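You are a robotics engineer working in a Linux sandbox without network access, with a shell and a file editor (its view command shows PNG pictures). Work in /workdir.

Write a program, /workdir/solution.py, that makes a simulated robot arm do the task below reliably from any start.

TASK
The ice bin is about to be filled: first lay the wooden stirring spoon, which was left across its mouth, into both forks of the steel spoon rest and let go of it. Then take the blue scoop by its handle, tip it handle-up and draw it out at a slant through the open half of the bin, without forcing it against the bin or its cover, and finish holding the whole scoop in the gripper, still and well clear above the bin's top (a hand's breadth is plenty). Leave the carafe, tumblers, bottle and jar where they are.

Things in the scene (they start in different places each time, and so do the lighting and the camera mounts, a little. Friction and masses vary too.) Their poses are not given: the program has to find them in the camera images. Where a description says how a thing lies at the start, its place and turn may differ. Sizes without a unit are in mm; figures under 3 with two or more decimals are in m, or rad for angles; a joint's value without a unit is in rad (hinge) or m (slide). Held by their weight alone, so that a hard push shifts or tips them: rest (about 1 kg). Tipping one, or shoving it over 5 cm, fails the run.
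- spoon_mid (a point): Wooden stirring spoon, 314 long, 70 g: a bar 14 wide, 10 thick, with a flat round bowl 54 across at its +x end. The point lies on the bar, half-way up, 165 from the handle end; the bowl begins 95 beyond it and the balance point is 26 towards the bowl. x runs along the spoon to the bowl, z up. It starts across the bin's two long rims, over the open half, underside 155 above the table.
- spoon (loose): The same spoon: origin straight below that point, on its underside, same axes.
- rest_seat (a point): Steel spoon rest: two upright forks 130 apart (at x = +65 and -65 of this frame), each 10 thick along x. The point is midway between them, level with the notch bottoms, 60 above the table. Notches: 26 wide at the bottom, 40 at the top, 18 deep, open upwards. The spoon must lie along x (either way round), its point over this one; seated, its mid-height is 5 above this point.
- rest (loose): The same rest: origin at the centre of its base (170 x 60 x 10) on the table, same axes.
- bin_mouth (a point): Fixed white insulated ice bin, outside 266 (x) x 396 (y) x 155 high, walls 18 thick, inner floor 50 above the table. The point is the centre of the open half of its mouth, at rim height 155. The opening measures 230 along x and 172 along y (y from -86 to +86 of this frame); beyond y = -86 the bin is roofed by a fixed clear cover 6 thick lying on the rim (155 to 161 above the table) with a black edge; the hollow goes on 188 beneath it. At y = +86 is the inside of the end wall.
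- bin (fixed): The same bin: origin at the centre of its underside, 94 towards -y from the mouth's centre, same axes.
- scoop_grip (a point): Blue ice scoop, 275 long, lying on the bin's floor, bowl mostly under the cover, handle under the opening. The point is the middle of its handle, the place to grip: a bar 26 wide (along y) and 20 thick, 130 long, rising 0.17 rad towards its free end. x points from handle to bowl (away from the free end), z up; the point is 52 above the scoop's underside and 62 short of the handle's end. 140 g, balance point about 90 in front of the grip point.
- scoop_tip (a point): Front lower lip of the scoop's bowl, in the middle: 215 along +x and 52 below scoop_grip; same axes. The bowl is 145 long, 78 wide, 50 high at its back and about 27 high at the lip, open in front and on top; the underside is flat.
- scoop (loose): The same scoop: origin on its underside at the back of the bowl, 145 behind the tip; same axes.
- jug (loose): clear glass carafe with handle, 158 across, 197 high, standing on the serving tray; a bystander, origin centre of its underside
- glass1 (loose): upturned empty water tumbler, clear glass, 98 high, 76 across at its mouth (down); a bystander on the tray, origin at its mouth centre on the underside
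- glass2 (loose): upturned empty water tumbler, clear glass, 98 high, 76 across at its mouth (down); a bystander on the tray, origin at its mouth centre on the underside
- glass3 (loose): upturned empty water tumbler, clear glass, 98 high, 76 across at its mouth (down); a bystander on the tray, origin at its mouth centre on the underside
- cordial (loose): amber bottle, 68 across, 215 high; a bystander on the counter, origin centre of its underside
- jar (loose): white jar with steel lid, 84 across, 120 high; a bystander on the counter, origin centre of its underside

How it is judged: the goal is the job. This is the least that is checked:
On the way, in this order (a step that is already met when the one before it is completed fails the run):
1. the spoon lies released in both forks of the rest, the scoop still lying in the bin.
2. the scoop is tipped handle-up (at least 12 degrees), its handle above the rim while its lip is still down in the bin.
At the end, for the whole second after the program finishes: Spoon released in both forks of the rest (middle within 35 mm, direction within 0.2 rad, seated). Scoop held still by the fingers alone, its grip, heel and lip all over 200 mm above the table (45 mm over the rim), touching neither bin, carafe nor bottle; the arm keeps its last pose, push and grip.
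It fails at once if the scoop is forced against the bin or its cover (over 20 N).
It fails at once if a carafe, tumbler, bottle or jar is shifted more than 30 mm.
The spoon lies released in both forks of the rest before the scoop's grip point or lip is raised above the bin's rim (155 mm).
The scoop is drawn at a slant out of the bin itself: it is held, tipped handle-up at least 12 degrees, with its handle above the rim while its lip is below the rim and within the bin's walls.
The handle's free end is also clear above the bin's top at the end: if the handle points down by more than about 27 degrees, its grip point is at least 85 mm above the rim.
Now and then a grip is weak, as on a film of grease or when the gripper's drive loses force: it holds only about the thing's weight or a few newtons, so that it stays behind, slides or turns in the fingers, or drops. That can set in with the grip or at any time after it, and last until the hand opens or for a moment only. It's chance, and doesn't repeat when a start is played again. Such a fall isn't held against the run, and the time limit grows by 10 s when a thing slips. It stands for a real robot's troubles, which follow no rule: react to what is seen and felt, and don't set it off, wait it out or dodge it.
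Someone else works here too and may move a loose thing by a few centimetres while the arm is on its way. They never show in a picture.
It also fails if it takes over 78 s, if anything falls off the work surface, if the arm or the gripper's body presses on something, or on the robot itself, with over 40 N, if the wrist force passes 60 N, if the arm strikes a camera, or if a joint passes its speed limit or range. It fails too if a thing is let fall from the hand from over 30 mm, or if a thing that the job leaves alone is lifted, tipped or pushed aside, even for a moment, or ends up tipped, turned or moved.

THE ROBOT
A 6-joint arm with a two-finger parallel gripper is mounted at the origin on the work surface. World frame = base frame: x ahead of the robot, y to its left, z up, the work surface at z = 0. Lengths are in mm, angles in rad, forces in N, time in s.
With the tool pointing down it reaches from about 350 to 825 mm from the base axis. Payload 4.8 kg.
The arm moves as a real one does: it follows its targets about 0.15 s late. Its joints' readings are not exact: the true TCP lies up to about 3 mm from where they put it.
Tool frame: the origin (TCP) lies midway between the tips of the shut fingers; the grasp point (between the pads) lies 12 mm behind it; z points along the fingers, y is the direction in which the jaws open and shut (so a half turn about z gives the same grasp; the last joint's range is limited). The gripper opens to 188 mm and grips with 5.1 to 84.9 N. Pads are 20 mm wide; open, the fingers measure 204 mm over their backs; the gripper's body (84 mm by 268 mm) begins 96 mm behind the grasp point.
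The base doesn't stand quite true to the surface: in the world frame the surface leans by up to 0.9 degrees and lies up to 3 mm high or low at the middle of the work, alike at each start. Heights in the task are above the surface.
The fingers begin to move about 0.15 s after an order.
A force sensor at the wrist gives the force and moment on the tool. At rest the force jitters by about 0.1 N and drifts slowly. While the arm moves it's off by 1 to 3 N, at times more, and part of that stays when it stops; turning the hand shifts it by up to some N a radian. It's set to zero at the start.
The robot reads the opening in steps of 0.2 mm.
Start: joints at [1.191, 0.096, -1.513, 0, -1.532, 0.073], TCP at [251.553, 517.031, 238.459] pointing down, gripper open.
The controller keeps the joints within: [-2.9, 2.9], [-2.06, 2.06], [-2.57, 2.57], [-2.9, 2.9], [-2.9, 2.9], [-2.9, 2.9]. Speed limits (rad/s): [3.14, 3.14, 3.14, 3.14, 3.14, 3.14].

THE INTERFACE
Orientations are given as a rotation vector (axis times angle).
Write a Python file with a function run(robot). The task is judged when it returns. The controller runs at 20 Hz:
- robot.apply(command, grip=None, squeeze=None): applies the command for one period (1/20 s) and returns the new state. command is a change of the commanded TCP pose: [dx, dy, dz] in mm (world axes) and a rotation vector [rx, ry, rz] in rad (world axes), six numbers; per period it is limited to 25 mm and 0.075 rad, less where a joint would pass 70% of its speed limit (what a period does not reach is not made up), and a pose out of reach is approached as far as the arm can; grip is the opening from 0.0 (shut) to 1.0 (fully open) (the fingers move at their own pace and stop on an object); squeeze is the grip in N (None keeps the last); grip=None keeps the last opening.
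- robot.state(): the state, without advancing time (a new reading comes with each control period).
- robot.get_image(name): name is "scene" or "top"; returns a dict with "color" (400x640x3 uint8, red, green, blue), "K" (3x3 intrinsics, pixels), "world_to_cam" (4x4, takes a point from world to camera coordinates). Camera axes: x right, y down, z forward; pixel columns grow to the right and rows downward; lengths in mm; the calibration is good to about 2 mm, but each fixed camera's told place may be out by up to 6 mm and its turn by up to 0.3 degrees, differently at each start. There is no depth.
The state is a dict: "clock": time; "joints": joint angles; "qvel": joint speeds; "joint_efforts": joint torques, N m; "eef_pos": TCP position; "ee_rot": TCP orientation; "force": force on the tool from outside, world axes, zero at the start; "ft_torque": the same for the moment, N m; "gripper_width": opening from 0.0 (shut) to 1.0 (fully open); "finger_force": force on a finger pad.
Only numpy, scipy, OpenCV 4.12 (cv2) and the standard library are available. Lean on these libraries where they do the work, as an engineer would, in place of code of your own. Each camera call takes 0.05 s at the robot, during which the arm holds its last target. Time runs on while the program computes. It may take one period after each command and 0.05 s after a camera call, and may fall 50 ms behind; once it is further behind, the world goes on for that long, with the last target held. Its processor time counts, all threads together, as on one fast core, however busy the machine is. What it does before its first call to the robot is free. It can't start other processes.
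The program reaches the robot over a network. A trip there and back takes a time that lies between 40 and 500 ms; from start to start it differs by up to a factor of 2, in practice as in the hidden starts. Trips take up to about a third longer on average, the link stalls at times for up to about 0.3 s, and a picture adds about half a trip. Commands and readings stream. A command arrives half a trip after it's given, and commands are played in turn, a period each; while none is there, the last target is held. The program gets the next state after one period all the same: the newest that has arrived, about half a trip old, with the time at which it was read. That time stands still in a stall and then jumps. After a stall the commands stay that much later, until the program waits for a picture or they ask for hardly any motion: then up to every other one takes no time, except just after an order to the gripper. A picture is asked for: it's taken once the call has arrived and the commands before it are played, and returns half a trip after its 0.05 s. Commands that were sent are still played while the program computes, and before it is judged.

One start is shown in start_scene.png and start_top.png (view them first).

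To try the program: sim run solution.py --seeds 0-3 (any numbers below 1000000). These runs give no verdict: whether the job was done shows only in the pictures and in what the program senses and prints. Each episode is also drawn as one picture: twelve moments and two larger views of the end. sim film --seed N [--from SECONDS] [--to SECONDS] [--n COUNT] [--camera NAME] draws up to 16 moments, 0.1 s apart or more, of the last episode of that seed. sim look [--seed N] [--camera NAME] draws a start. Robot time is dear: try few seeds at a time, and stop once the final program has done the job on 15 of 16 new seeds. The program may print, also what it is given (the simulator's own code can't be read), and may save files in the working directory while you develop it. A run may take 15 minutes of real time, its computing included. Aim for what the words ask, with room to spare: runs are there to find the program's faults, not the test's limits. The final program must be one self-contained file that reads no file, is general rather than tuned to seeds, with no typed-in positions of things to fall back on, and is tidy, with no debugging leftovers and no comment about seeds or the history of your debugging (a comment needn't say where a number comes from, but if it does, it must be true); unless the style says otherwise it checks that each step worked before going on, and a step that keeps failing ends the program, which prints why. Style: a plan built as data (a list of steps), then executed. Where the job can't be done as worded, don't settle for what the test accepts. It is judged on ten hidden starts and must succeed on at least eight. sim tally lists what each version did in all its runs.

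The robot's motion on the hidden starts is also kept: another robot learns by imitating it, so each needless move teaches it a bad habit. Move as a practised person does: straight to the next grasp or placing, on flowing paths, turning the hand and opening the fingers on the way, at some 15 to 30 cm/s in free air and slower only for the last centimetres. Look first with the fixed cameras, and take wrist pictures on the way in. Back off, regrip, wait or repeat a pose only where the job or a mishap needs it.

View /workdir/start_scene.png

View /workdir/start_top.png

```bash
cd /workdir; ls -la; sim --help; sim run --help; sim look --help; sim film --help; nproc; python3 -c "import scipy,cv2,numpy;print(scipy.__version__,numpy.__version__)"; python3 -c "import matplotlib"
```

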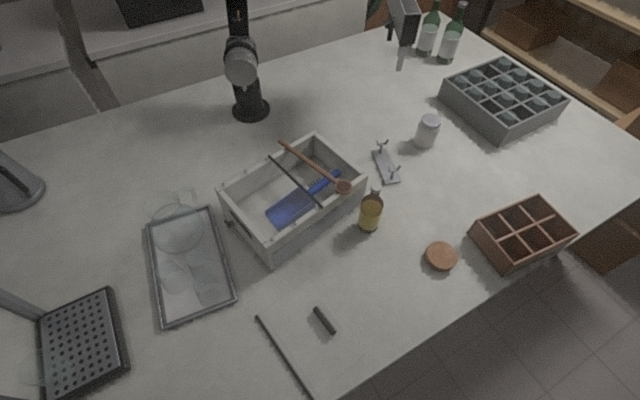

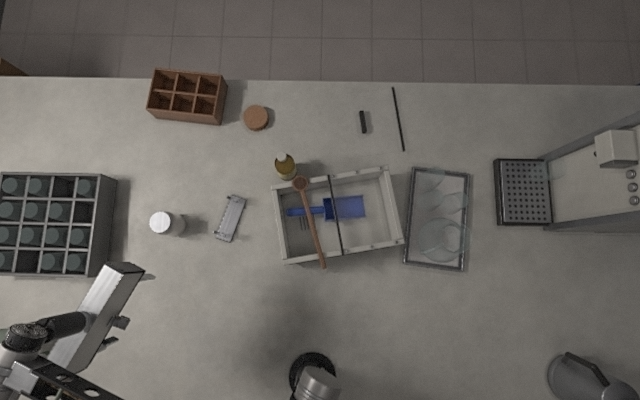

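```text
total 680
drwxr-xr-x  3 agent agent   4096 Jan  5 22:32 .
drwxr-xr-x 23 root  root    4096 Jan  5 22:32 ..
drwxr-xr-x  2 agent agent   4096 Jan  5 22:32 pics
-rw-r--r--  1 agent agent 364935 Jan  1  1970 start_scene.png
-rw-r--r--  1 agent agent 313143 Jan  1  1970 start_top.png
usage: sim [-h] {run,look,film,tally} ...

positional arguments:
  {run,look,film,tally}

options:
  -h, --help            show this help message and exit
usage: sim run [-h] [--seeds SEEDS] [--film] program

positional arguments:
  program

options:
  -h, --help     show this help message and exit
  --seeds SEEDS
  --film
usage: sim look [-h] [--seed SEED] [--camera CAMERA]

options:
  -h, --help       show this help message and exit
  --seed SEED
  --camera CAMERA
usage: sim film [-h] [--seed SEED] [--from START] [--to STOP] [--n N]
                [--camera CAMERA]

options:
  -h, --help       show this help message and exit
  --seed SEED
  --from START
  --to STOP
  --n N
  --camera CAMERA
4
1.16.1 2.3.5
Traceback (most recent call last):
  File "<string>", line 1, in <module>
    import matplotlib
ModuleNotFoundError: No module named 'matplotlib'
```

```bash
cd /workdir; mkdir -p data; cat > grab.py <<'E'
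import numpy as np, pickle, time, os
def run(robot):
    s=robot.state(); print(s)
    d={'state':s,'top':[],'scene':[]}
    for i in range(4):
        for n in ('top','scene'):
            d[n].append(robot.get_image(n)); print(n,robot.state()['clock'])
    for n in ('top','scene'): print(d[n][0]['K'],d[n][0]['world_to_cam'], np.linalg.inv(d[n][0]['world_to_cam'])[:3,3])
    pickle.dump(d,open('data/g_%d.pkl'%time.time_ns(),'wb'))
E
time sim run grab.py --seeds 0-1; ls data pics; time sim look --seed 2; ls pics
```

```text
seed 0: ran (3.07 s)
  peaks (forces smoothed over 0.04 s; joint_speed as a share of its limit): {'wrist_N': 0.03, 'joint_speed': 0.0}
  printed:
    {'clock': 0.0, 'joints': array([ 1.18996405,  0.09646332, -1.51323544,  0.004686  , -1.52939569,
            0.07326545]), 'qvel': array([ 7.62280765e-04, -6.89385503e-04,  1.36057723e-04,  2.37961254e-04,
           -9.02829151e-04, -6.53110744e-05]), 'joint_efforts': array([ 8.88419851e-02, -3.42797230e+01,  2.58372233e+01, -1.27219442e+00,
            4.42149189e-02,  1.60828848e-02]), 'eef_pos': array([250.7927294 , 518.34102468, 238.10870851]), 'ee_rot': array([-2.66018147e+00, -1.66134088e+00,  1.17359390e-03]), 'force': array([0., 0., 0.]), 'ft_torque': array([-8.85928251e-05, -1.24652935e-03,  7.54038569e-04]), 'finger_force': 0.0, 'gripper_width': 0.9998883928571429}
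    top 0.1583
    scene 0.375
    top 0.5917
    scene 0.8083
    top 1.0417
    scene 1.2833
    top 1.4833
    scene 1.7167
    [[338.2154492    0.         314.21743789]
     [  0.         338.2154492  202.15158005]
     [  0.           0.           1.        ]] [[-7.32670473e-03 -9.99929110e-01  9.38587234e-03 -5.39294198e+00]
     [-9.89996436e-01  5.93072748e-03 -1.40967666e-01  5.90744784e+02]
     [ 1.40902007e-01 -1.03248086e-02 -9.89969708e-01  1.17421569e+03]
     [ 0.00000000e+00  0.00000000e+00  0.00000000e+00  1.00000000e+00]] [ 419.34637005    3.22744632 1245.76449728]
    [[345.62918737   0.         318.43553735]
     [  0.         345.62918737 192.56636824]
     [  0.           0.           1.        ]] [[ 4.97709930e-01  8.67337734e-01 -3.17502304e-03 -2.87608959e+02]
     [ 7.00918605e-01 -4.04363364e-01 -5.87540109e-01 -3.29566221e+02]
     [-5.10879570e-01  2.90199114e-01 -8.09188816e-01  1.47884962e+03]
     [ 0.00000000e+00  0.00000000e+00  0.00000000e+00  1.00000000e+00]] [1129.65899028 -312.97125325 1002.12203658]
seed 1: ran (3.07 s)
  peaks (forces smoothed over 0.04 s; joint_speed as a share of its limit): {'wrist_N': 0.03, 'joint_speed': 0.0}
  printed:
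    {'clock': 0.0, 'joints': array([ 1.1899659 ,  0.09646501, -1.51323802,  0.00468417, -1.52939517,
            0.07327033]), 'qvel': array([ 0.00034894, -0.00039801,  0.00022422,  0.00046185,  0.00024738,
            0.00045623]), 'joint_efforts': array([  0.09749779, -34.33206457,  25.85697882,  -1.26626667,
             0.08832296,   0.03728723]), 'eef_pos': array([250.79209839, 518.34047612, 238.10644906]), 'ee_rot': array([-2.66018707e+00, -1.66133889e+00,  1.17666010e-03]), 'force': array([0., 0., 0.]), 'ft_torque': array([0.01444798, 0.00963143, 0.00544416]), 'finger_force': 0.0, 'gripper_width': 0.9998883928571429}
    top 0.1583
    scene 0.375
    top 0.6083
    scene 0.825
    top 1.0583
    scene 1.275
    top 1.4667
    scene 1.7083
    [[338.2154492    0.         314.21743789]
     [  0.         338.2154492  202.15158005]
     [  0.           0.           1.        ]] [[-1.99730648e-02 -9.99793494e-01  3.74776177e-03  1.72335310e+01]
     [-9.88521620e-01  1.91861429e-02 -1.49856261e-01  5.86777731e+02]
     [ 1.49753410e-01 -6.69783236e-03 -9.88700690e-01  1.19233981e+03]
     [ 0.00000000e+00  0.00000000e+00  0.00000000e+00  1.00000000e+00]] [ 401.82972715   13.95806295 1266.73492738]
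    [[345.62918737   0.         318.43553735]
     [  0.         345.62918737 192.56636824]
     [  0.           0.           1.        ]] [[ 5.26755410e-01  8.50016369e-01  9.54362159e-04 -3.12977981e+02]
     [ 6.72822393e-01 -4.16261586e-01 -6.11585087e-01 -3.11750281e+02]
     [-5.19460071e-01  3.22797870e-01 -7.91178090e-01  1.45893090e+03]
     [ 0.00000000e+00  0.00000000e+00  0.00000000e+00  1.00000000e+00]] [1132.47176363 -334.67304574  963.91103409]
2 run
data:
g_1799188371047943007.pkl
g_1799188371106676069.pkl

pics:
picture: /workdir/pics/look_1.png
look_1.png

real	0m4.197s
user	0m0.021s
sys	0m0.007s

real	0m1.688s
user	0m0.024s
sys	0m0.007s
```

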